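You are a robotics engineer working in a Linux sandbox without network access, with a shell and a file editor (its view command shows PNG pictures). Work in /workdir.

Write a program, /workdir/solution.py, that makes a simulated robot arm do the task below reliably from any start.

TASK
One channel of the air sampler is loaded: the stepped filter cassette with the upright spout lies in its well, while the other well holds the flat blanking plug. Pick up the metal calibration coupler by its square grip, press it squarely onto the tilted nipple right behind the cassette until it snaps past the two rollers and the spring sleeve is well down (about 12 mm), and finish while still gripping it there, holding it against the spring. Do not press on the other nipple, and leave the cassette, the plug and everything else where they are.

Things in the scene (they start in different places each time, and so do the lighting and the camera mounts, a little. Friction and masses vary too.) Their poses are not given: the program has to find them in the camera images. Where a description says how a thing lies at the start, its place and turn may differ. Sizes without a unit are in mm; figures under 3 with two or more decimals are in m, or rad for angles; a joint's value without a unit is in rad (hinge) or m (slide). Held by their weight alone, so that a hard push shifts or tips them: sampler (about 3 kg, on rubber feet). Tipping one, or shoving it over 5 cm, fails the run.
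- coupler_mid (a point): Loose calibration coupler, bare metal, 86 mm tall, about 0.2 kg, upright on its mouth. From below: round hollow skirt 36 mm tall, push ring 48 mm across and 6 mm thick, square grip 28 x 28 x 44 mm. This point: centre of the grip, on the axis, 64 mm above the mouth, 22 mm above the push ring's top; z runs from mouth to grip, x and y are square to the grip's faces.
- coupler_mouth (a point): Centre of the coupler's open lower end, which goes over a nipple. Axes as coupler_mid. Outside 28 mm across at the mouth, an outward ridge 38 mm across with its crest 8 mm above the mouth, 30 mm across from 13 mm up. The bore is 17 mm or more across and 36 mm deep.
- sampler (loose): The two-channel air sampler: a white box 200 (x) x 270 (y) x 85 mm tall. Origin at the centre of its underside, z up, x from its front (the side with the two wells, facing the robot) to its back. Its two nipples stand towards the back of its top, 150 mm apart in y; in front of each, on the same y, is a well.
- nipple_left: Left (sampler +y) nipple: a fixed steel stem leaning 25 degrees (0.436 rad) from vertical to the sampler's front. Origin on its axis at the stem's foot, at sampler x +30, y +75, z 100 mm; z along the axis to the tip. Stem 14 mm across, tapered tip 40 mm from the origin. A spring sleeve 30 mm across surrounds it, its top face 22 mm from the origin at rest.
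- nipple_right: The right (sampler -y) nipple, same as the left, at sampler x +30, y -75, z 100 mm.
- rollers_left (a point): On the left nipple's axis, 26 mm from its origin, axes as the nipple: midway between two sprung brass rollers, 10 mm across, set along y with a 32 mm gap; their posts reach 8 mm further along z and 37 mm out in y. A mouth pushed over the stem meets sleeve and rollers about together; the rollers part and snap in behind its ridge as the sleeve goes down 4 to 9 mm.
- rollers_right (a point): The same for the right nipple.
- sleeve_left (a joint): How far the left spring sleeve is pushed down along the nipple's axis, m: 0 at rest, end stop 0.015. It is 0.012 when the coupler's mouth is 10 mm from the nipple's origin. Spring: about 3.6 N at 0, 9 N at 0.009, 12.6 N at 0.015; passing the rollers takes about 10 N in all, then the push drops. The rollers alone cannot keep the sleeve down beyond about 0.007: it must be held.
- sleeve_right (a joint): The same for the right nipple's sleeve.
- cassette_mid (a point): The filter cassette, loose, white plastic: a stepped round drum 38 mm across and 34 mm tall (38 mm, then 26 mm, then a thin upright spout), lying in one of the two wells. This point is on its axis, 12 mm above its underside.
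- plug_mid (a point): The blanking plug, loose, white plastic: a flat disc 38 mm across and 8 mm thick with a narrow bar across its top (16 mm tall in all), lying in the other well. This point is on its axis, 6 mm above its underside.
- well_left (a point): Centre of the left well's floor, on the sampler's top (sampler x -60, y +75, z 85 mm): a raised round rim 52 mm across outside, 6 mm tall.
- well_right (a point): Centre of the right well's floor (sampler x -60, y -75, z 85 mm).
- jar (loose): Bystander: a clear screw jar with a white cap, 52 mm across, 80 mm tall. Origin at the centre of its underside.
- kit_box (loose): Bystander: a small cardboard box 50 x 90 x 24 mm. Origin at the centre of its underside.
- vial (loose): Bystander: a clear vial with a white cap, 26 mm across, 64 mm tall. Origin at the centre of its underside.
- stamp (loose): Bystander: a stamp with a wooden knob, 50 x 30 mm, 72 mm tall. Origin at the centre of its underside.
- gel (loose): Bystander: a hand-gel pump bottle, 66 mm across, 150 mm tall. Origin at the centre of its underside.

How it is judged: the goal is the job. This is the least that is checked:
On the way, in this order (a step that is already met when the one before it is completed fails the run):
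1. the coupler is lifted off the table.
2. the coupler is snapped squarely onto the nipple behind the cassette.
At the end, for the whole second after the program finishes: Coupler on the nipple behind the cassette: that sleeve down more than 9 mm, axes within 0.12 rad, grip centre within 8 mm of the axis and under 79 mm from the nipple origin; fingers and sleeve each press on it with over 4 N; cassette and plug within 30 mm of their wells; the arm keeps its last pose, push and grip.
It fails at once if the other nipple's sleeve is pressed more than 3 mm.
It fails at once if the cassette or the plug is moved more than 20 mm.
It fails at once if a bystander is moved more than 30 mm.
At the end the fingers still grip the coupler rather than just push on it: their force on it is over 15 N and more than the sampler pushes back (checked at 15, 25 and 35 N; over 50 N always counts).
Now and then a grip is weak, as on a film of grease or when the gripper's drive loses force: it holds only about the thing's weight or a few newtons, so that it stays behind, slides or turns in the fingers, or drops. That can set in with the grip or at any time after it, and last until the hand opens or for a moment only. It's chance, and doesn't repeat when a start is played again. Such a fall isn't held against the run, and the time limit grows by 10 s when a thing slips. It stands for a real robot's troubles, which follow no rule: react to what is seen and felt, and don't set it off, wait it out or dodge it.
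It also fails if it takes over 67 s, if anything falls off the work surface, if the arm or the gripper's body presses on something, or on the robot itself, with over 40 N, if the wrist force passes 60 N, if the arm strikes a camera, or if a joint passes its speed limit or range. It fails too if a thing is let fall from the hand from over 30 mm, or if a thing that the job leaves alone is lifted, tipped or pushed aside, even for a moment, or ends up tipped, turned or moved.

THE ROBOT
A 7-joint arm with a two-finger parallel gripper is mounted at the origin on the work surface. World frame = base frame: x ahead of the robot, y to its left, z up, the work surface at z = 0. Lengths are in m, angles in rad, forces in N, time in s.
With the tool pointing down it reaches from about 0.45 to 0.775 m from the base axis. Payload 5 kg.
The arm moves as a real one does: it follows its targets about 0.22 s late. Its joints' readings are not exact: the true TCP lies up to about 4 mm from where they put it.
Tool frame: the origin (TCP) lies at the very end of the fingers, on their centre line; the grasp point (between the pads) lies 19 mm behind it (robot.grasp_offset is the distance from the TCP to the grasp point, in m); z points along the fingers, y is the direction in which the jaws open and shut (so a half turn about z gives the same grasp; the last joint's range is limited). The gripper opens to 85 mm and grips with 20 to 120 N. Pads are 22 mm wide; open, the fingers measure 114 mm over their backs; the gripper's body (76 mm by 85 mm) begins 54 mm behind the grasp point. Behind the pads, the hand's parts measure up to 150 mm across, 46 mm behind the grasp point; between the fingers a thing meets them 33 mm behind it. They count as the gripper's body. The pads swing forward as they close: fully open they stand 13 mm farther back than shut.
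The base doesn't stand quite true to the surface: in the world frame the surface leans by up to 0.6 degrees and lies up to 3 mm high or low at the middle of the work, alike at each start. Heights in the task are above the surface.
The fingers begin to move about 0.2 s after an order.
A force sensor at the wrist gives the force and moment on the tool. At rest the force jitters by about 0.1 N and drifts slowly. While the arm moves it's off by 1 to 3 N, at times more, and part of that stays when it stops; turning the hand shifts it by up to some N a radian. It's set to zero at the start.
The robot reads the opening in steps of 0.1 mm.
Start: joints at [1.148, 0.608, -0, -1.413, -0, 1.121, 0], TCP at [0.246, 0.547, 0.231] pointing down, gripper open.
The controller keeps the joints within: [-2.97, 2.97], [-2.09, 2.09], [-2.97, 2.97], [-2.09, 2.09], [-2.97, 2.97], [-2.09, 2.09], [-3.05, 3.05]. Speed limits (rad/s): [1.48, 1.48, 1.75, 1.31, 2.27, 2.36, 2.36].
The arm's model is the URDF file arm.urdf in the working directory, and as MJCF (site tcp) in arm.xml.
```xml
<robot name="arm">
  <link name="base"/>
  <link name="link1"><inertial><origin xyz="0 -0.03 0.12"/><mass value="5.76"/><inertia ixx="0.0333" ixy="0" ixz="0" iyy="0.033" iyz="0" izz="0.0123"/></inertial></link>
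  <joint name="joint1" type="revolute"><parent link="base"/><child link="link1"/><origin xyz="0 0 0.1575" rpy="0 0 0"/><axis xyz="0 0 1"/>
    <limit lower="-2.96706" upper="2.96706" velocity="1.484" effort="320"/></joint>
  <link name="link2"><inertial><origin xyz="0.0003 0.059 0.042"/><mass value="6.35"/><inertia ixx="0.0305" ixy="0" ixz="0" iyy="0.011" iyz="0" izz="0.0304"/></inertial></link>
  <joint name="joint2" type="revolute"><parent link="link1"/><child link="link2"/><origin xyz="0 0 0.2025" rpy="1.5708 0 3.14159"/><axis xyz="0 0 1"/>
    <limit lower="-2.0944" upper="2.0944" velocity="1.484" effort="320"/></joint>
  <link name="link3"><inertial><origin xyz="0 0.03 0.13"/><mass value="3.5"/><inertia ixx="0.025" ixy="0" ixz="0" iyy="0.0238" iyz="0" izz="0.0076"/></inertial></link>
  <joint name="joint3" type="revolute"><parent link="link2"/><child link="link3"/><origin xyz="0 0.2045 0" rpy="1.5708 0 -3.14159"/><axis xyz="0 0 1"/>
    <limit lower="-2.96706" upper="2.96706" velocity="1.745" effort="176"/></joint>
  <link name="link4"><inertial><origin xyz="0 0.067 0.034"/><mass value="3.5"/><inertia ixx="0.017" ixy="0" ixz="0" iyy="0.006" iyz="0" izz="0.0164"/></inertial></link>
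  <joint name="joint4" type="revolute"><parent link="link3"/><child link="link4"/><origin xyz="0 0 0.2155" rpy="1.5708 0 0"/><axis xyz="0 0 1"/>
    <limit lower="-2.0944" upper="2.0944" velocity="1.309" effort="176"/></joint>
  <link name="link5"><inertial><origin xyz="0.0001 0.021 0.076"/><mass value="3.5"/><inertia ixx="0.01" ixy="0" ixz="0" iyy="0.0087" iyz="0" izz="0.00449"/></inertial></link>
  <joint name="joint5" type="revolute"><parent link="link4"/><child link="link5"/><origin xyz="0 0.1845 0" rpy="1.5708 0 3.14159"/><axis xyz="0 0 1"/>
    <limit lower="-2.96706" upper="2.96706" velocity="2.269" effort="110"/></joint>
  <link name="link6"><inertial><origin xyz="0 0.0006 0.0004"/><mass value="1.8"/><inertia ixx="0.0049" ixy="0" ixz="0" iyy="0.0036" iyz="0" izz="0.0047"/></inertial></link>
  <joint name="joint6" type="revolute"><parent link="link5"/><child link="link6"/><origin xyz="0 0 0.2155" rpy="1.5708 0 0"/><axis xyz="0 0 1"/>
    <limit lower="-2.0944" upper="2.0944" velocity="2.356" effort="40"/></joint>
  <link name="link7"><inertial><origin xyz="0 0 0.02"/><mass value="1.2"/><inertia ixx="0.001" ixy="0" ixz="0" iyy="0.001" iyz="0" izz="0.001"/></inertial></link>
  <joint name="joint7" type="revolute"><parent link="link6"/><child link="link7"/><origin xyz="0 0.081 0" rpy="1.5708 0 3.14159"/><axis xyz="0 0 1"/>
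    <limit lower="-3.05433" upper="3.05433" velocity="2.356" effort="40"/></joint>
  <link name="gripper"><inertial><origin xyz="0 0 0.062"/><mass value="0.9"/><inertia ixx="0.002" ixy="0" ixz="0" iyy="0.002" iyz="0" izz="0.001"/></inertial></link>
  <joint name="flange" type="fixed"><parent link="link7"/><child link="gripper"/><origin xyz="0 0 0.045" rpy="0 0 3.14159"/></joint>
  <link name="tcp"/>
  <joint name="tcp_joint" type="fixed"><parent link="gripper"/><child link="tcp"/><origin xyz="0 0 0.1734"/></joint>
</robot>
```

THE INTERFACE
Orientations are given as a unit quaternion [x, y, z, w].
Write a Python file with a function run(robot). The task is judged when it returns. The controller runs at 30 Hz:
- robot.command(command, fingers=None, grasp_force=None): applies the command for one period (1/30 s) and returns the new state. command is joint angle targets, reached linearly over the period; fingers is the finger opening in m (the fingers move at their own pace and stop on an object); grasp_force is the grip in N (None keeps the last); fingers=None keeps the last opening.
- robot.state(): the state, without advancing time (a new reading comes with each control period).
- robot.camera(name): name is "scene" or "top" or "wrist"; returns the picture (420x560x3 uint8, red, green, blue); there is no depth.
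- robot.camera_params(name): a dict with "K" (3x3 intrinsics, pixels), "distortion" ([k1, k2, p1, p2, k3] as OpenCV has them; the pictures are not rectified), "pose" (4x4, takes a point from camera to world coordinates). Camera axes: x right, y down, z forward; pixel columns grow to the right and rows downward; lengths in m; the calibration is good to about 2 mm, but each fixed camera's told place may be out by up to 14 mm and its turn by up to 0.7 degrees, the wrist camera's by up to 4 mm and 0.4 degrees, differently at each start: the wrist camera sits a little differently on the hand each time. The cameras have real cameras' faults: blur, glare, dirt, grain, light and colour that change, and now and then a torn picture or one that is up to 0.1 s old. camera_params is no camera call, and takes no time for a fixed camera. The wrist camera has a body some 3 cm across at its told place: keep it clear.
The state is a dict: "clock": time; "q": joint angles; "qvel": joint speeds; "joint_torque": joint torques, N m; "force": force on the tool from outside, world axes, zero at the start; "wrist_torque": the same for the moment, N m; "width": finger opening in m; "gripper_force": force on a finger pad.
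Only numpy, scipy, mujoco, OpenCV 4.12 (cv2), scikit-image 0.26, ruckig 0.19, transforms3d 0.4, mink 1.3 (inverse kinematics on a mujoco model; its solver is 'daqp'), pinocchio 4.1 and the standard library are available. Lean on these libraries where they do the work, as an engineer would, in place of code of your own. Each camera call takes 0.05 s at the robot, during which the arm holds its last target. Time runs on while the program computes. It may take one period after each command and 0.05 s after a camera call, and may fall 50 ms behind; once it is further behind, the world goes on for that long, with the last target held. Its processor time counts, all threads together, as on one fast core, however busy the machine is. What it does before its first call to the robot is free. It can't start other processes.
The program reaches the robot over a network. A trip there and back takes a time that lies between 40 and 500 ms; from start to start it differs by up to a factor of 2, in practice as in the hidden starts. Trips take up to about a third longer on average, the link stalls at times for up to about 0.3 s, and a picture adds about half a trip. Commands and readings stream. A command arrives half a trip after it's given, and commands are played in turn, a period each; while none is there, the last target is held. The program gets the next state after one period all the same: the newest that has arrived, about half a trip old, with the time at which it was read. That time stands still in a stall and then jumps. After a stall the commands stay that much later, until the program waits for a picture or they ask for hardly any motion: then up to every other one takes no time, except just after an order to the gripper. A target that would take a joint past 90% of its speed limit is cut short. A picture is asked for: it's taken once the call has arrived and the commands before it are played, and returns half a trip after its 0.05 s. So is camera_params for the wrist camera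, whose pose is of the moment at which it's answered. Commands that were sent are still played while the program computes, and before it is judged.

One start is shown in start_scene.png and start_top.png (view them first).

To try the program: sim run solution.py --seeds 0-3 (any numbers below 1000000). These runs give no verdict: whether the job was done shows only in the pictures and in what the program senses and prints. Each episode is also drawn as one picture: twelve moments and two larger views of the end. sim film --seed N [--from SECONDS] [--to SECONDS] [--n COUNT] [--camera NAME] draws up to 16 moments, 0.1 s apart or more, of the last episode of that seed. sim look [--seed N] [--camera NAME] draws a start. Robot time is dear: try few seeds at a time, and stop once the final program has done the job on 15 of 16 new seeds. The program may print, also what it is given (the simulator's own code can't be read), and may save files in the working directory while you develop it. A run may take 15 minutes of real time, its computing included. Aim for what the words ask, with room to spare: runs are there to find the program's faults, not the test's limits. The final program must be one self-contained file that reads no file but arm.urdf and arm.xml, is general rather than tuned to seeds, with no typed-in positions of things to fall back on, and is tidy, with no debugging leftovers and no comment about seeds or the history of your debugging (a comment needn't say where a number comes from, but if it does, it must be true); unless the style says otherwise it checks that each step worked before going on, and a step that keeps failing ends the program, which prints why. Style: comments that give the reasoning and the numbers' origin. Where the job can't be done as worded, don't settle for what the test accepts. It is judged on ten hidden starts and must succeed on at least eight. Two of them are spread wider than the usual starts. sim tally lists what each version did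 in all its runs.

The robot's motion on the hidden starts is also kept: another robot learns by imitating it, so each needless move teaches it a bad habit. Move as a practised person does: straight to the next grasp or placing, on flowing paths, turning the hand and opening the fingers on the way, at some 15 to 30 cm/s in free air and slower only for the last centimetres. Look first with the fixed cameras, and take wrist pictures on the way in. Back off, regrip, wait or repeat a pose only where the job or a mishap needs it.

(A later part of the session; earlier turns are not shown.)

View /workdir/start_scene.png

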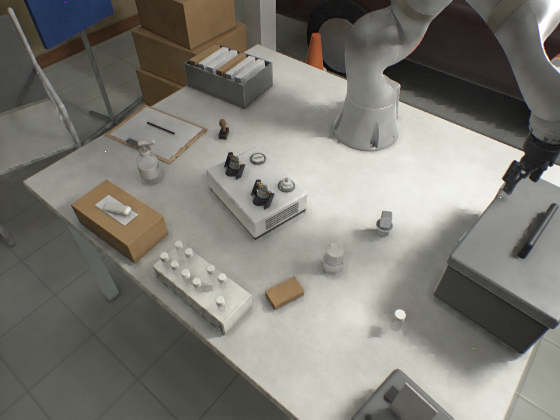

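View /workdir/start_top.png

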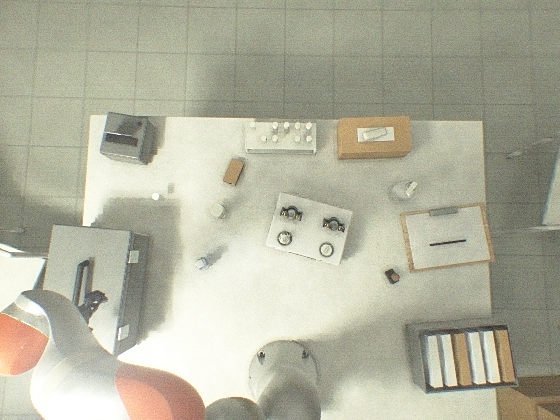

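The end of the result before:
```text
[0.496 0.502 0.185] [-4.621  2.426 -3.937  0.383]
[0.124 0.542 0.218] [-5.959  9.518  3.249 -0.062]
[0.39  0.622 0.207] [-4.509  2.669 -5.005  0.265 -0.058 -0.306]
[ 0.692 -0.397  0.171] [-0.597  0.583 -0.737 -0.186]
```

```bash
cd /workdir; cat > mot.py <<'E'

import mujoco, mink, ruckig
from scipy.interpolate import BSpline
DT=1/30
class Arm:
    def __init__(s,robot):
        s.robot=robot;s.model=mujoco.MjModel.from_xml_path('arm.xml');s.cfg=mink.Configuration(s.model)
        s.task=mink.FrameTask('tcp','site',1.,.3);s.post=mink.PostureTask(s.model,cost=[0,0,.01,0,0,0,0]);s.post.set_target(np.zeros(7))
        s.lim=[mink.ConfigurationLimit(s.model,min_distance_from_limits=.03)]
        s.state=robot.state();s.q=s.state['q'].copy();s.T=s.fk(s.q);s.fingers=None;s.force=None;s.log=[]
    def fk(s,q):
        s.cfg.update(q);return s.cfg.get_transform_frame_to_world('tcp','site').as_matrix()
    def ik(s,T,q,n=2):
        s.cfg.update(q);s.task.set_target(mink.SE3.from_matrix(T))
        for _ in range(n):
            s.cfg.integrate_inplace(mink.solve_ik(s.cfg,[s.task,s.post],1.,'daqp',damping=1e-5,limits=s.lim),1.)
        return s.cfg.q.copy()
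    def step(s,T=None):
        if T is not None: s.T=T;s.q=s.ik(T,s.q)
        s.state=s.robot.command(s.q,s.fingers,s.force);s.fingers=s.force=None
        s.log.append(dict(s.state,T=s.T,M=s.fk(s.state['q'])))
    def hold(s,t):
        for _ in range(round(t/DT)):s.step()
    def go(s,T,via=(),speed=.28,turn=(0,1),acc=.7):
        P=np.array([s.T[:3,3],*via,T[:3,3]]);k=min(len(P)-1,2 if len(P)<5 else 3)
        sp=BSpline(np.r_[[0]*k,np.linspace(0,1,len(P)-k+1),[1]*k],P,k)
        u=np.linspace(0,1,400);p=sp(u);d=np.linalg.norm(np.diff(p,axis=0),axis=1)+1e-9
        f=np.clip((np.r_[0,d.cumsum()]/d.sum()-turn[0])/(turn[1]-turn[0]),0,1)
        if turn!=(0,1):f=f*f*(3-2*f)
        R0=s.T[:3,:3];rv=Rot.from_matrix(T[:3,:3]@R0.T).as_rotvec()
        L=np.r_[0,np.hypot(d,.17*np.linalg.norm(rv)*np.diff(f)).cumsum()]
        i=ruckig.InputParameter(1);i.target_position=[L[-1]];i.max_velocity=[speed];i.max_acceleration=[acc];i.max_jerk=[3.]
        tr=ruckig.Trajectory(1);ruckig.Ruckig(1).calculate(i,tr)
        for t in np.arange(DT,tr.duration+DT,DT):
            l=tr.at_time(min(t,tr.duration))[0][0];X=np.eye(4)
            X[:3,3]=sp(np.interp(l,L,u));X[:3,:3]=Rot.from_rotvec(rv*np.interp(l,L,f)).as_matrix()@R0
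            s.step(X)
E
cat > p1.py <<'E'

import pickle
DOWN=np.diag([1.,-1,-1,1]);BETA=.24
def cscore(v,O,T,E):
    uv,nn=img_edges(v,T,E);w=np.c_[nn[:,0]**2-nn[:,1]**2,2*nn[:,0]*nn[:,1]]
    return (v.at(O,uv)*w).sum(1).mean()
def run(robot):
    cv2.setNumThreads(1);np.set_printoptions(precision=4,suppress=True,linewidth=200)
    arm=Arm(robot);d={}
    for n in('top','scene'):d[n]=robot.camera(n);d[n+'_p']=robot.camera_params(n)
    wp=d['wrist_p']=robot.camera_params('wrist');mount=np.linalg.inv(arm.T)@wp['pose'];d['w']=[]
    def look(tag):
        arm.hold(.3);im=robot.camera('wrist');arm.step();M=arm.fk(arm.state['q']);d['w'].append((tag,im,M,len(arm.log)));return View(im,wp,M@mount)
    t,s=View(d['top'],d['top_p']),View(d['scene'],d['scene_p'])
    x,c=find_sampler(t,np.arange(.4,.8,.007),np.arange(-.3,.2,.007),np.arange(-.6,.61,.1))
    r=np.arange(-.05,.05,.005)
    y,e=find_sampler(s,x[0]+r,x[1]+r,[x[2]]);m=(x+y)/2
    B=cmap(s,.28,.18,5,4,(y-m)[:2]);k,i,j=np.unravel_index(B.argmax(),B.shape)
    wrap=lambda a:(a+np.pi/4)%(np.pi/2)-np.pi/4
    c=np.array([.28+i*.0025,.18+j*.0025,wrap(k*np.pi/12)]);print(m,c,B.max())
    GR=frame((0,0,.068),pitch=BETA)@DOWN@frame((0,0,robot.grasp_offset))
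    C=frame((c[0],c[1],0),c[2]);V=C@GR@frame((-.01,0,-.09))
    arm.go(V,via=[(V[0,3],V[1,3],.26)])
    v=look('pre');yaws=c[2]+np.arange(-9,9)*np.pi/36
    B=cmap(v,c[0]-.032,c[1]-.032,2,2,cell=.001,yaws=yaws);k,i,j=np.unravel_index(B.argmax(),B.shape)
    c2=np.array([c[0]-.032+i*.001,c[1]-.032+j*.001,yaws[k]]);print(c2,B.max())
    d.update(m=m,c=c,c2=c2,mount=mount,log=arm.log)
    C=frame((c2[0],c2[1],0),c2[2]);G=C@GR
    arm.fingers=.06
    arm.go(G,via=[move(G,[0,0,-.06])],speed=.15);look('at')
    arm.fingers=0.;arm.force=70;arm.hold(1.5);look('grip')
    N=frame((m[0],m[1],0),m[2])@nipple(1 if int(m[0]*1e5)%2 else -1);d['N']=N
    P=N@frame((0,0,.095))@GR
    arm.go(P,via=[G[:3,3]+[0,0,.2]],turn=(.1,1));look('hi')
    arm.go(N@frame((0,0,.07))@GR);look('lo')
    arm.go(N@frame((-.05,0,.075))@GR);look('back')
    arm.go(N@frame((-.04,.06,.075))@GR);look('side')
    k='%d'%(abs(d['top_p']['pose'][0,3])*1e8);print('KEY',k,arm.state)
    pickle.dump(d,open('data/p1_%s.pkl'%k,'wb'))
E
cat vis.py mot.py p1.py > probe1.py; sim run probe1.py --seeds 0-3 | tee log1
cat > m1.py <<'E'
import pickle,re,cv2,numpy as np
D=[pickle.load(open(f'data/p1_{k}.pkl','rb')) for k in re.findall(r'KEY (\d+)',open('log1').read())]
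pickle.dump(D,open('data/p1.pkl','wb'))
cv2.imwrite('pics/m.png',np.vstack([np.hstack([d['w'][i][1] for i in(0,3,4)]) for d in D])[...,::-1])
E
python m1.py
```

View /workdir/pics/m.png

```text
seed 0: ran (21.37 s, 0.88 s of it while the program computed)
  peaks (forces smoothed over 0.04 s; joint_speed as a share of its limit): {'wrist_N': 9.2, 'joint_speed': 0.33}
  printed:
    [ 0.6378 -0.1919 -0.2968] [0.4375 0.2875 0.    ] 0.40130433
    [0.4425 0.2825 0.2618] 0.3280697
    KEY 39820573 {'clock': 19.6333, 'q': array([-0.3188,  0.5464,  0.    , -1.6398,  0.0062,  0.7598, -0.0262]), 'qvel': array([ 0.0003, -0.0015, -0.0011, -0.0011, -0.0008,  0.001 ,  0.0019]), 'joint_torque': array([  0.2726, -55.4111,  -0.2805,  23.1061,  -0.5486,  -0.7644,  -0.0111]), 'force': array([ 1.858 , -2.241 , -2.3393]), 'wrist_torque': array([ 0.0143,  0.2754, -0.0381]), 'gripper_force': 69.3418513610959, 'width': 0.032882999999999996}
seed 1: ran (21.22 s, 0.91 s of it while the program computed)
  peaks (forces smoothed over 0.04 s; joint_speed as a share of its limit): {'wrist_N': 4.24, 'joint_speed': 0.48}
  printed:
    [ 0.5854 -0.0832  0.2725] [0.62   0.245  0.5236] 0.59540087
    [0.618  0.238  0.5236] 0.48244566
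    KEY 36986764 {'clock': 19.525, 'q': array([-0.2691,  0.4414, -0.    , -1.8102,  0.1516,  0.7275, -0.6467]), 'qvel': array([ 0.0008,  0.0015, -0.0004, -0.0001, -0.0003, -0.0006,  0.0012]), 'joint_torque': array([  0.207 , -48.1324,   0.0067,  21.77  ,  -0.222 ,  -0.6303,  -0.0034]), 'force': array([-1.3007, -0.5931, -2.5815]), 'wrist_torque': array([-0.0961,  0.3284, -0.0122]), 'gripper_force': 68.40040326118469, 'width': 0.027346}
seed 2: ran (19.27 s, 0.9 s of it while the program computed)
  peaks (forces smoothed over 0.04 s; joint_speed as a share of its limit): {'wrist_N': 5.37, 'joint_speed': 0.35}
  printed:
    [ 0.5973 -0.1221 -0.2478] [ 0.5025  0.2575 -0.2618] 0.48269656
    [ 0.4945  0.2535 -0.2618] 0.52028173
    KEY 38809686 {'clock': 17.6667, 'q': array([-0.2211,  0.4367,  0.    , -1.8176, -0.0082,  0.6916,  0.0325]), 'qvel': array([ 0.0017,  0.0008,  0.0006, -0.0034, -0.002 ,  0.0026,  0.0007]), 'joint_torque': array([  0.1828, -48.1511,  -0.1453,  21.9565,  -0.4812,  -0.7266,  -0.0895]), 'force': array([-0.7314, -0.535 , -2.6418]), 'wrist_torque': array([ 0.082 ,  0.3254, -0.0079]), 'gripper_force': 71.73779368400574, 'width': 0.027233}
seed 3: ran (21.58 s, 0.89 s of it while the program computed)
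  peaks (forces smoothed over 0.04 s; joint_speed as a share of its limit): {'wrist_N': 3.99, 'joint_speed': 0.45}
  printed:
    [ 0.559  -0.2074  0.0543] [ 0.5975  0.265  -0.5236] 0.5111957
    [ 0.5935  0.269  -0.4363] 0.5671414
    KEY 40125658 {'clock': 19.8333, 'q': array([-0.182 ,  0.3414,  0.    , -1.9628,  0.0756,  0.6483, -0.2923]), 'qvel': array([ 0.001 , -0.003 ,  0.002 ,  0.0001,  0.0023, -0.0015,  0.0014]), 'joint_torque': array([  0.1847, -41.9108,  -0.0353,  20.953 ,  -0.3514,  -0.6257,  -0.0017]), 'force': array([ 0.2404, -0.7812, -2.7374]), 'wrist_torque': array([-0.0397,  0.3449, -0.0056]), 'gripper_force': 68.71270895004272, 'width': 0.027233}
seed 0 drawn, picture: /workdir/pics/film_17_0.png
seed 1 drawn, picture: /workdir/pics/film_17_1.png
seed 2 drawn, picture: /workdir/pics/film_17_2.png
seed 3 drawn, picture: /workdir/pics/film_17_3.png
4 run
```

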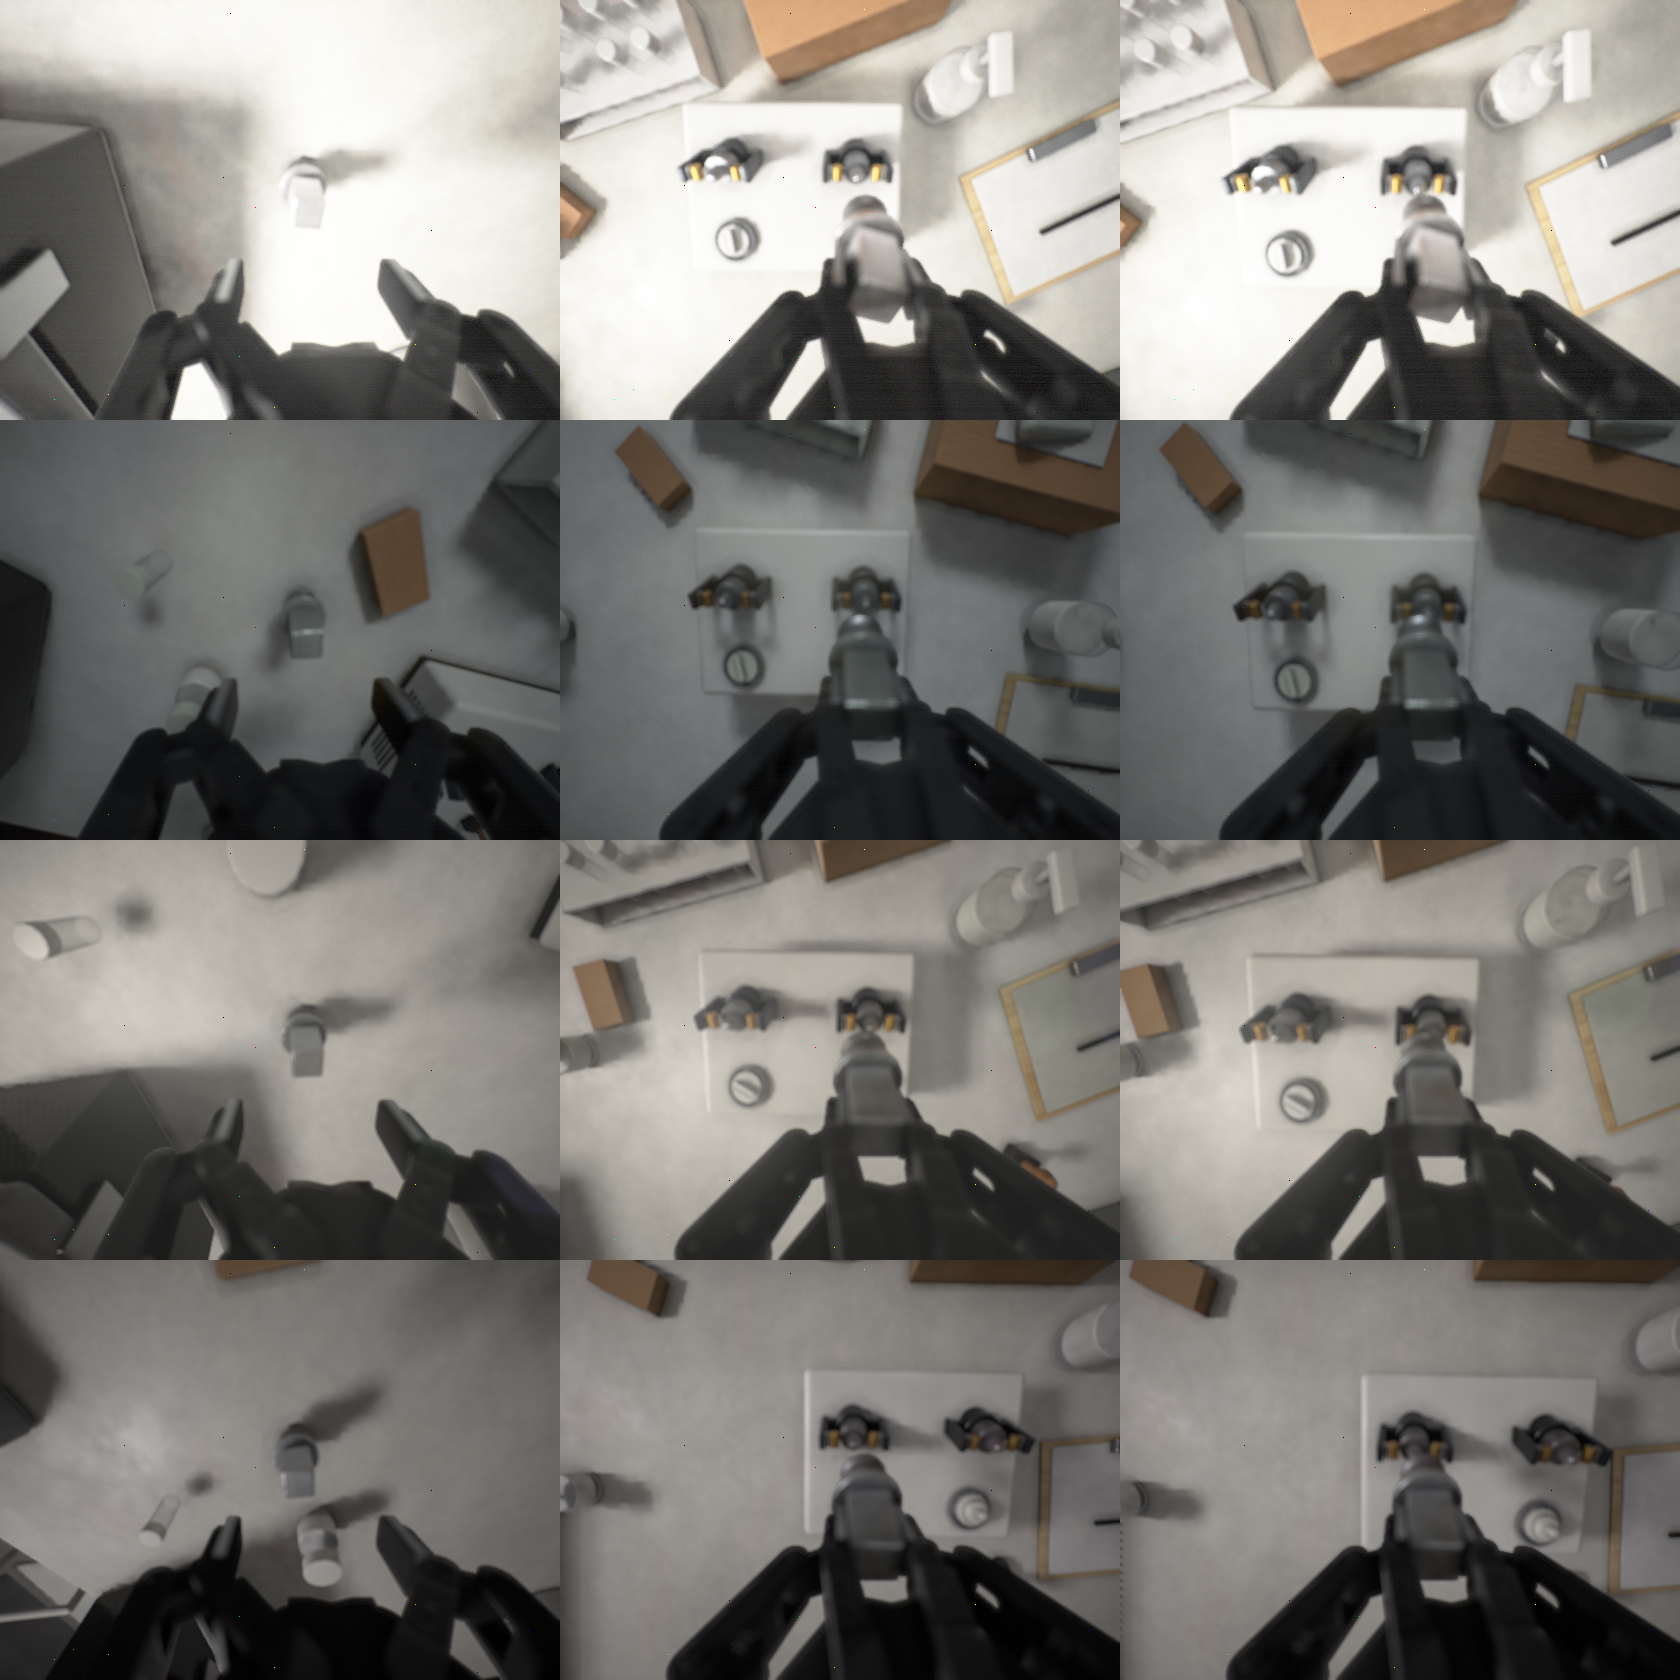

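```bash
cd /workdir; cat > m2.py <<'E'
import pickle,re,cv2,numpy as np
D=pickle.load(open('data/p1.pkl','rb'))
def z(im,x,y,w,h,f):
    c=im[y:y+h,x:x+w].astype(np.float32);c=(np.clip(c/np.percentile(c,99.5),0,1)**.8*255).astype(np.uint8)
    return cv2.resize(c,None,fx=f,fy=f,interpolation=cv2.INTER_CUBIC)
cv2.imwrite('pics/m.png',np.vstack([np.hstack([z(d['w'][0][1],250,130,100,130,3),z(d['w'][1][1],230,170,160,195,2),z(d['w'][2][1],230,170,160,195,2),z(d['w'][6][1],130 if k<3 else 230,50,320,195,2)]) for k,d in enumerate(D)])[...,::-1])
cv2.imwrite('pics/m2.png',np.vstack([z(D[0]['w'][3][1],110,95,250,130,7),z(D[3]['w'][3][1],230,100,250,130,7)])[...,::-1])
np.set_printoptions(precision=2,suppress=True,linewidth=200)
d=D[1]
for i,l in enumerate(d['log'][:d['w'][3][3]]):
    if i%3==0:print(i,round(l['clock'],2),l['T'][:3,3]*1e3,(l['M']-l['T'])[:3,3]*1e3,l['force'],l['wrist_torque'],round(l['width']*1e3,1),round(l['gripper_force'],1))
print([w[3] for w in d['w']])
E
python m2.py; python -c "import matplotlib"
```

View /workdir/pics/m.png

View /workdir/pics/m2.png

```text
0 2.36 [246.19 547.14 231.32] [-0.02  0.01 -0.  ] [ 0.01 -0.05  0.07] [ 0. -0. -0.] 85.4 0.0
3 2.45 [247.09 546.44 231.38] [-0.9   0.72 -0.06] [-0.    0.05  0.02] [ 0.   -0.    0.01] 85.4 0.0
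6 2.55 [251.05 543.32 231.68] [-4.87  3.83 -0.36] [-0.02  0.02 -0.01] [ 0.   -0.    0.01] 85.4 0.0
9 2.65 [260.   536.29 232.32] [-13.82  10.86  -0.99] [-0.04  0.09  0.02] [-0. -0. -0.] 85.4 0.0
12 2.76 [274.31 525.05 233.27] [-28.13  22.11  -1.94] [-0.04 -0.02  0.03] [ 0.  0. -0.] 85.4 0.0
15 2.86 [293.12 510.28 234.37] [-46.93  36.86  -3.04] [-0.06  0.1  -0.17] [ 0.  0. -0.] 85.4 0.0
18 2.95 [314.24 493.69 235.39] [-67.81  53.25  -4.06] [-0.49  0.12 -0.04] [ 0.01  0.02 -0.  ] 85.4 0.0
21 3.06 [335.75 476.8  236.17] [-87.93  69.03  -4.74] [-0.73  0.23 -0.24] [0.02 0.02 0.  ] 85.4 0.0
24 3.16 [357.26 459.9  236.67] [-105.85   83.13   -4.96] [-0.48  0.49 -0.06] [0.04 0.04 0.01] 85.4 0.0
27 3.26 [378.78 443.   236.84] [-120.02   94.32   -4.63] [-0.66  1.3  -0.6 ] [0.04 0.05 0.  ] 85.4 0.0
30 3.35 [400.29 426.1  236.64] [-130.54  102.78   -3.72] [-2.12  0.05 -0.6 ] [ 0.05  0.04 -0.  ] 85.4 0.0
33 3.44 [421.81 409.21 236.02] [-137.37  108.41   -2.23] [-0.33  0.13  1.49] [ 0.05  0.02 -0.01] 85.4 0.0
36 3.55 [443.3  392.32 234.91] [-138.27  109.43   -0.09] [-1.01  0.71 -0.92] [ 0.05 -0.01 -0.  ] 85.4 0.0
39 3.65 [464.78 375.45 233.22] [-139.22  110.38    2.43] [-0.1   0.32 -1.57] [ 0.04 -0.03 -0.  ] 85.4 0.0
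42 3.75 [486.22 358.62 230.84] [-139.52  110.74    5.4 ] [ 1.51  0.42 -0.  ] [ 0.05 -0.04  0.  ] 85.4 0.0
45 3.86 [507.58 341.84 227.61] [-137.75  109.42    8.96] [-0.78  0.31 -0.78] [ 0.06 -0.06  0.  ] 85.4 0.0
48 3.96 [528.83 325.15 223.31] [-137.76  109.45   13.21] [-1.    0.06 -2.01] [ 0.06 -0.08  0.01] 85.4 0.0
51 4.05 [549.87 308.62 217.6 ] [-139.87  111.1    18.56] [-0.09  1.23  0.48] [ 0.07 -0.07  0.  ] 85.4 0.0
54 4.16 [570.52 292.4  209.96] [-137.78  109.49   25.22] [0.22 0.27 0.61] [ 0.08 -0.08  0.  ] 85.4 0.0
57 4.26 [590.39 276.8  199.53] [-136.35  108.45   34.33] [-0.13 -1.14  0.36] [ 0.09 -0.1   0.  ] 85.4 0.0
60 4.36 [607.87 263.07 185.38] [-132.46  105.46   46.43] [ 0.99 -0.45  1.96] [ 0.09 -0.1   0.01] 85.4 0.0
63 4.46 [619.76 253.72 168.57] [-122.98   98.07   60.41] [-0.47  0.19  0.53] [ 0.09 -0.13  0.01] 85.4 0.0
66 4.55 [624.9  249.69 153.51] [-108.58   86.82   72.02] [1.39 0.03 1.42] [ 0.1  -0.13  0.01] 85.4 0.0
69 4.64 [626.14 248.72 144.  ] [-90.41  72.61  77.03] [ 1.02 -0.38  0.64] [ 0.11 -0.15 -0.  ] 85.4 0.0
72 4.75 [626.26 248.62 140.24] [-67.93  55.02  73.61] [ 0.21 -0.03  1.2 ] [ 0.1  -0.17  0.  ] 85.4 0.0
75 4.85 [626.27 248.62 139.63] [-47.8   39.24  65.12] [ 0.53 -0.01  1.16] [ 0.09 -0.19  0.  ] 85.4 0.0
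78 4.96 [626.27 248.62 139.63] [-28.38  23.84  51.79] [-0.78 -1.85  0.64] [ 0.08 -0.23  0.02] 85.4 0.0
81 5.05 [626.27 248.62 139.63] [-15.9   13.63  38.29] [-0.53 -1.14 -0.06] [ 0.07 -0.26  0.02] 85.4 0.0
84 5.16 [626.27 248.62 139.63] [-6.93  6.04 22.72] [ 0.18 -1.68 -0.25] [ 0.09 -0.27  0.02] 85.4 0.0
87 6.04 [626.27 248.61 139.62] [-0.    0.01  0.03] [-0.72 -0.14  0.29] [ 0.13 -0.22 -0.  ] 85.4 0.0
90 6.14 [626.27 248.41 138.47] [-0.01  0.21  1.17] [-0.82 -0.09  0.31] [ 0.13 -0.22  0.01] 85.4 0.0
93 6.23 [626.2  247.52 133.38] [0.07 1.11 6.25] [-0.71 -0.05  0.23] [ 0.12 -0.22  0.01] 85.4 0.0
96 6.33 [625.63 245.75 122.69] [ 0.63  2.87 16.95] [-0.7  -0.1   0.29] [ 0.13 -0.22  0.  ] 85.4 0.0
99 6.42 [624.27 243.6  108.66] [ 2.    5.01 30.98] [-0.75 -0.11  0.29] [ 0.13 -0.22  0.01] 85.4 0.0
102 6.54 [622.29 241.5   93.94] [ 3.98  7.11 45.67] [-0.85 -0.04  0.32] [ 0.13 -0.23  0.01] 85.4 0.0
105 6.64 [619.89 239.51  79.28] [ 6.42  9.07 60.12] [-0.84 -0.12  0.51] [ 0.13 -0.23 -0.  ] 82.0 0.0
108 6.73 [617.34 237.73  65.53] [ 8.97 10.61 72.53] [-0.84 -0.45  1.26] [ 0.13 -0.22  0.  ] 69.7 0.0
111 6.84 [615.31 236.46  55.38] [10.91 11.05 77.61] [-0.6   0.64  0.22] [ 0.13 -0.22  0.  ] 60.0 0.0
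114 6.93 [614.35 235.89  50.79] [11.41 10.36 74.31] [-1.38  0.17  0.79] [ 0.13 -0.23  0.01] 60.0 0.0
117 7.03 [614.15 235.78  49.84] [10.73  8.89 65.02] [-0.61 -0.14  0.84] [ 0.13 -0.23  0.01] 60.0 0.0
120 7.12 [614.15 235.78  49.84] [ 9.2   6.99 51.97] [-1.    0.99  1.15] [ 0.13 -0.23 -0.  ] 60.0 0.0
123 7.24 [614.15 235.78  49.84] [ 6.78  4.72 35.7 ] [-0.74 -0.66 -0.59] [ 0.13 -0.23  0.  ] 60.0 0.0
126 7.34 [614.15 235.78  49.84] [ 4.45  2.95 22.46] [-1.44 -0.45 -0.28] [ 0.13 -0.23  0.  ] 60.0 0.0
129 8.1 [614.15 235.78  49.84] [-0.   -0.    0.04] [-0.45 -0.12  0.44] [ 0.13 -0.22  0.  ] 60.0 0.0
132 8.2 [614.15 235.78  49.84] [-0.01  0.01  0.01] [-0.34 -0.01  0.32] [ 0.13 -0.23 -0.  ] 60.0 0.0
135 8.28 [614.15 235.78  49.84] [ 0. -0.  0.] [-0.42 -0.07  0.36] [ 0.13 -0.22 -0.  ] 60.0 0.0
138 8.41 [614.15 235.78  49.84] [0.   0.   0.01] [-0.44 -0.06  0.37] [ 0.13 -0.23  0.  ] 60.0 0.0
141 8.49 [614.15 235.78  49.84] [-0.    0.01 -0.  ] [-0.3  -0.08  0.34] [ 0.13 -0.23  0.  ] 60.0 0.0
144 8.61 [614.15 235.78  49.84] [-0.   -0.02 -0.01] [-0.39 -0.09  0.42] [ 0.13 -0.23  0.  ] 60.0 0.0
147 8.71 [614.15 235.78  49.84] [ 0. -0.  0.] [-0.39 -0.18  0.21] [ 0.13 -0.23 -0.  ] 56.5 0.0
150 8.8 [614.15 235.78  49.84] [ 0. -0.  0.] [-0.49 -0.11  0.23] [ 0.13 -0.22  0.  ] 43.1 0.0
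153 8.91 [614.15 235.78  49.84] [ 0.01 -0.03  0.03] [-2.35  1.04 12.25] [ 0.21  0.37 -0.06] 27.3 66.0
156 9.01 [614.15 235.78  49.84] [0.06 0.05 0.16] [-0.76  0.08  3.97] [ 0.08 -0.05 -0.01] 27.3 68.5
159 9.07 [614.15 235.78  49.84] [0.06 0.04 0.16] [-0.77  0.08  3.98] [ 0.08 -0.05 -0.  ] 27.3 68.5
162 9.2 [614.15 235.78  49.84] [0.06 0.03 0.16] [-0.72  0.16  3.93] [ 0.08 -0.06 -0.01] 27.3 68.5
165 9.29 [614.15 235.78  49.84] [0.06 0.05 0.16] [-0.8   0.26  3.97] [ 0.08 -0.05 -0.02] 27.3 68.5
168 9.4 [614.15 235.78  49.84] [0.06 0.04 0.16] [-0.68  0.12  3.93] [ 0.07 -0.05 -0.02] 27.3 68.5
171 9.51 [614.15 235.78  49.84] [0.05 0.04 0.15] [-0.73  0.11  3.93] [ 0.08 -0.05 -0.01] 27.3 68.5
174 9.58 [614.15 235.78  49.84] [0.06 0.04 0.16] [-0.75  0.08  3.92] [ 0.08 -0.06 -0.01] 27.3 68.5
177 9.71 [614.15 235.78  49.84] [0.05 0.04 0.15] [-0.7   0.15  3.98] [ 0.08 -0.05 -0.01] 27.3 68.5
180 9.81 [614.15 235.78  49.84] [0.06 0.04 0.16] [-0.69  0.11  3.98] [ 0.08 -0.05 -0.01] 27.3 68.5
183 10.57 [614.15 235.78  49.84] [0.05 0.05 0.16] [-0.75  0.09  4.02] [ 0.08 -0.05 -0.01] 27.3 68.5
186 10.7 [614.15 235.78  50.34] [ 0.05  0.04 -0.34] [-0.68  0.13  4.06] [ 0.08 -0.05 -0.01] 27.3 68.5
189 10.77 [614.15 235.74  53.84] [ 0.06  0.1  -3.84] [-0.64  0.04  3.94] [ 0.08 -0.06 -0.01] 27.3 68.5
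192 10.89 [614.1  235.31  63.18] [  0.11   0.51 -13.18] [-0.73  0.17  3.97] [ 0.07 -0.05 -0.02] 27.3 68.5
195 10.99 [613.9  233.39  79.39] [  0.32   2.42 -29.4 ] [-0.6   0.09  3.94] [ 0.08 -0.05 -0.01] 27.3 68.5
198 11.1 [613.32 227.92 101.53] [  0.89   7.9  -51.54] [-0.67  0.09  4.05] [ 0.07 -0.05 -0.01] 27.3 68.5
201 11.18 [612.17 217.07 125.97] [  2.04  18.75 -75.95] [-0.59  0.11  3.28] [ 0.1  -0.09 -0.01] 27.3 68.5
204 11.3 [610.47 200.99 148.56] [  3.64  34.77 -98.02] [-0.66  0.03 -2.63] [ 0.18 -0.32 -0.  ] 27.3 68.4
207 11.39 [608.35 181.04 167.56] [   5.65   54.63 -114.44] [-0.22 -0.22 -3.63] [ 0.19 -0.33  0.01] 27.3 68.4
210 11.5 [605.96 158.48 183.  ] [   7.97   76.72 -122.  ] [-0.7  -0.05 -3.91] [ 0.21 -0.34 -0.  ] 27.3 68.4
213 11.59 [603.4  134.3  195.31] [  10.43   99.42 -122.45] [-1.58  0.8  -3.74] [ 0.22 -0.34 -0.  ] 27.3 68.4
216 11.7 [600.74 109.16 205.03] [  12.78  119.87 -112.3 ] [-0.93  1.01 -4.18] [ 0.26 -0.33 -0.01] 27.3 68.4
219 11.77 [598.01  83.42 212.67] [  15.14  140.32 -105.61] [-0.11  1.12 -1.95] [ 0.25 -0.33 -0.01] 27.3 68.4
222 11.9 [595.25  57.32 218.61] [ 16.57 149.66 -82.25] [-0.69  1.66 -0.16] [ 0.23 -0.29 -0.01] 27.3 68.4
225 12.0 [592.45  30.93 223.15] [ 17.77 158.53 -66.88] [ 0.92 -0.27 -2.24] [ 0.2  -0.28 -0.01] 27.3 68.4
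228 12.09 [589.64   4.32 226.52] [ 18.8  166.3  -54.51] [ 0.76  0.87 -3.2 ] [ 0.17 -0.24 -0.01] 27.3 68.4
231 12.2 [586.79 -22.51 228.9 ] [ 19.16 168.47 -41.57] [-0.68  1.04 -0.45] [ 0.13 -0.2   0.01] 27.3 68.4
234 12.28 [583.93 -49.56 230.41] [ 19.94 175.34 -33.52] [-0.55  0.03 -2.31] [ 0.1  -0.15  0.  ] 27.3 68.4
237 12.38 [581.04 -76.83 231.17] [ 20.17 177.53 -25.  ] [-0.25 -0.15 -2.37] [ 0.06 -0.1   0.  ] 27.3 68.4
240 12.5 [ 578.18 -103.86  231.26] [ 19.8  174.56 -16.76] [-1.96  0.03 -0.16] [ 0.04 -0.04  0.  ] 27.3 68.4
243 12.6 [ 575.61 -128.14  230.84] [ 19.53 172.73 -10.97] [-1.1   0.69 -1.31] [ 0.01  0.01 -0.01] 27.3 68.4
246 12.69 [ 573.63 -146.76  230.23] [ 18.85 167.16  -6.6 ] [-1.83 -0.17 -0.97] [-0.02  0.08 -0.01] 27.3 68.4
249 12.79 [ 572.39 -158.48  229.73] [ 17.19 152.28  -3.05] [-1.75 -1.02 -1.39] [-0.03  0.13 -0.  ] 27.3 68.4
252 12.9 [ 571.84 -163.72  229.47] [ 14.57 128.43  -0.58] [ 0.7   0.17 -1.89] [-0.06  0.19 -0.01] 27.3 68.4
255 12.99 [ 571.71 -164.92  229.41] [ 12.01 104.84   0.61] [-0.55 -1.46 -1.75] [-0.08  0.23 -0.01] 27.3 68.4
258 13.1 [ 571.71 -164.95  229.41] [ 8.86 75.91  1.2 ] [-2.25  0.48 -2.03] [-0.12  0.28 -0.  ] 27.3 68.4
261 13.17 [ 571.71 -164.95  229.41] [ 7.02 59.13  1.24] [-1.63 -0.05 -1.16] [-0.14  0.29 -0.01] 27.3 68.4
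264 13.3 [ 571.71 -164.95  229.41] [ 3.75 30.93  0.85] [-0.94 -0.67 -2.21] [-0.19  0.32 -0.02] 27.3 68.4
267 14.08 [ 571.71 -164.95  229.41] [-0.08  0.06 -0.11] [-1.34  0.03 -2.62] [-0.1   0.33 -0.  ] 27.3 68.4
[87, 129, 184, 268, 298, 333, 369]
Traceback (most recent call last):
  File "<string>", line 1, in <module>
    import matplotlib
ModuleNotFoundError: No module named 'matplotlib'
```

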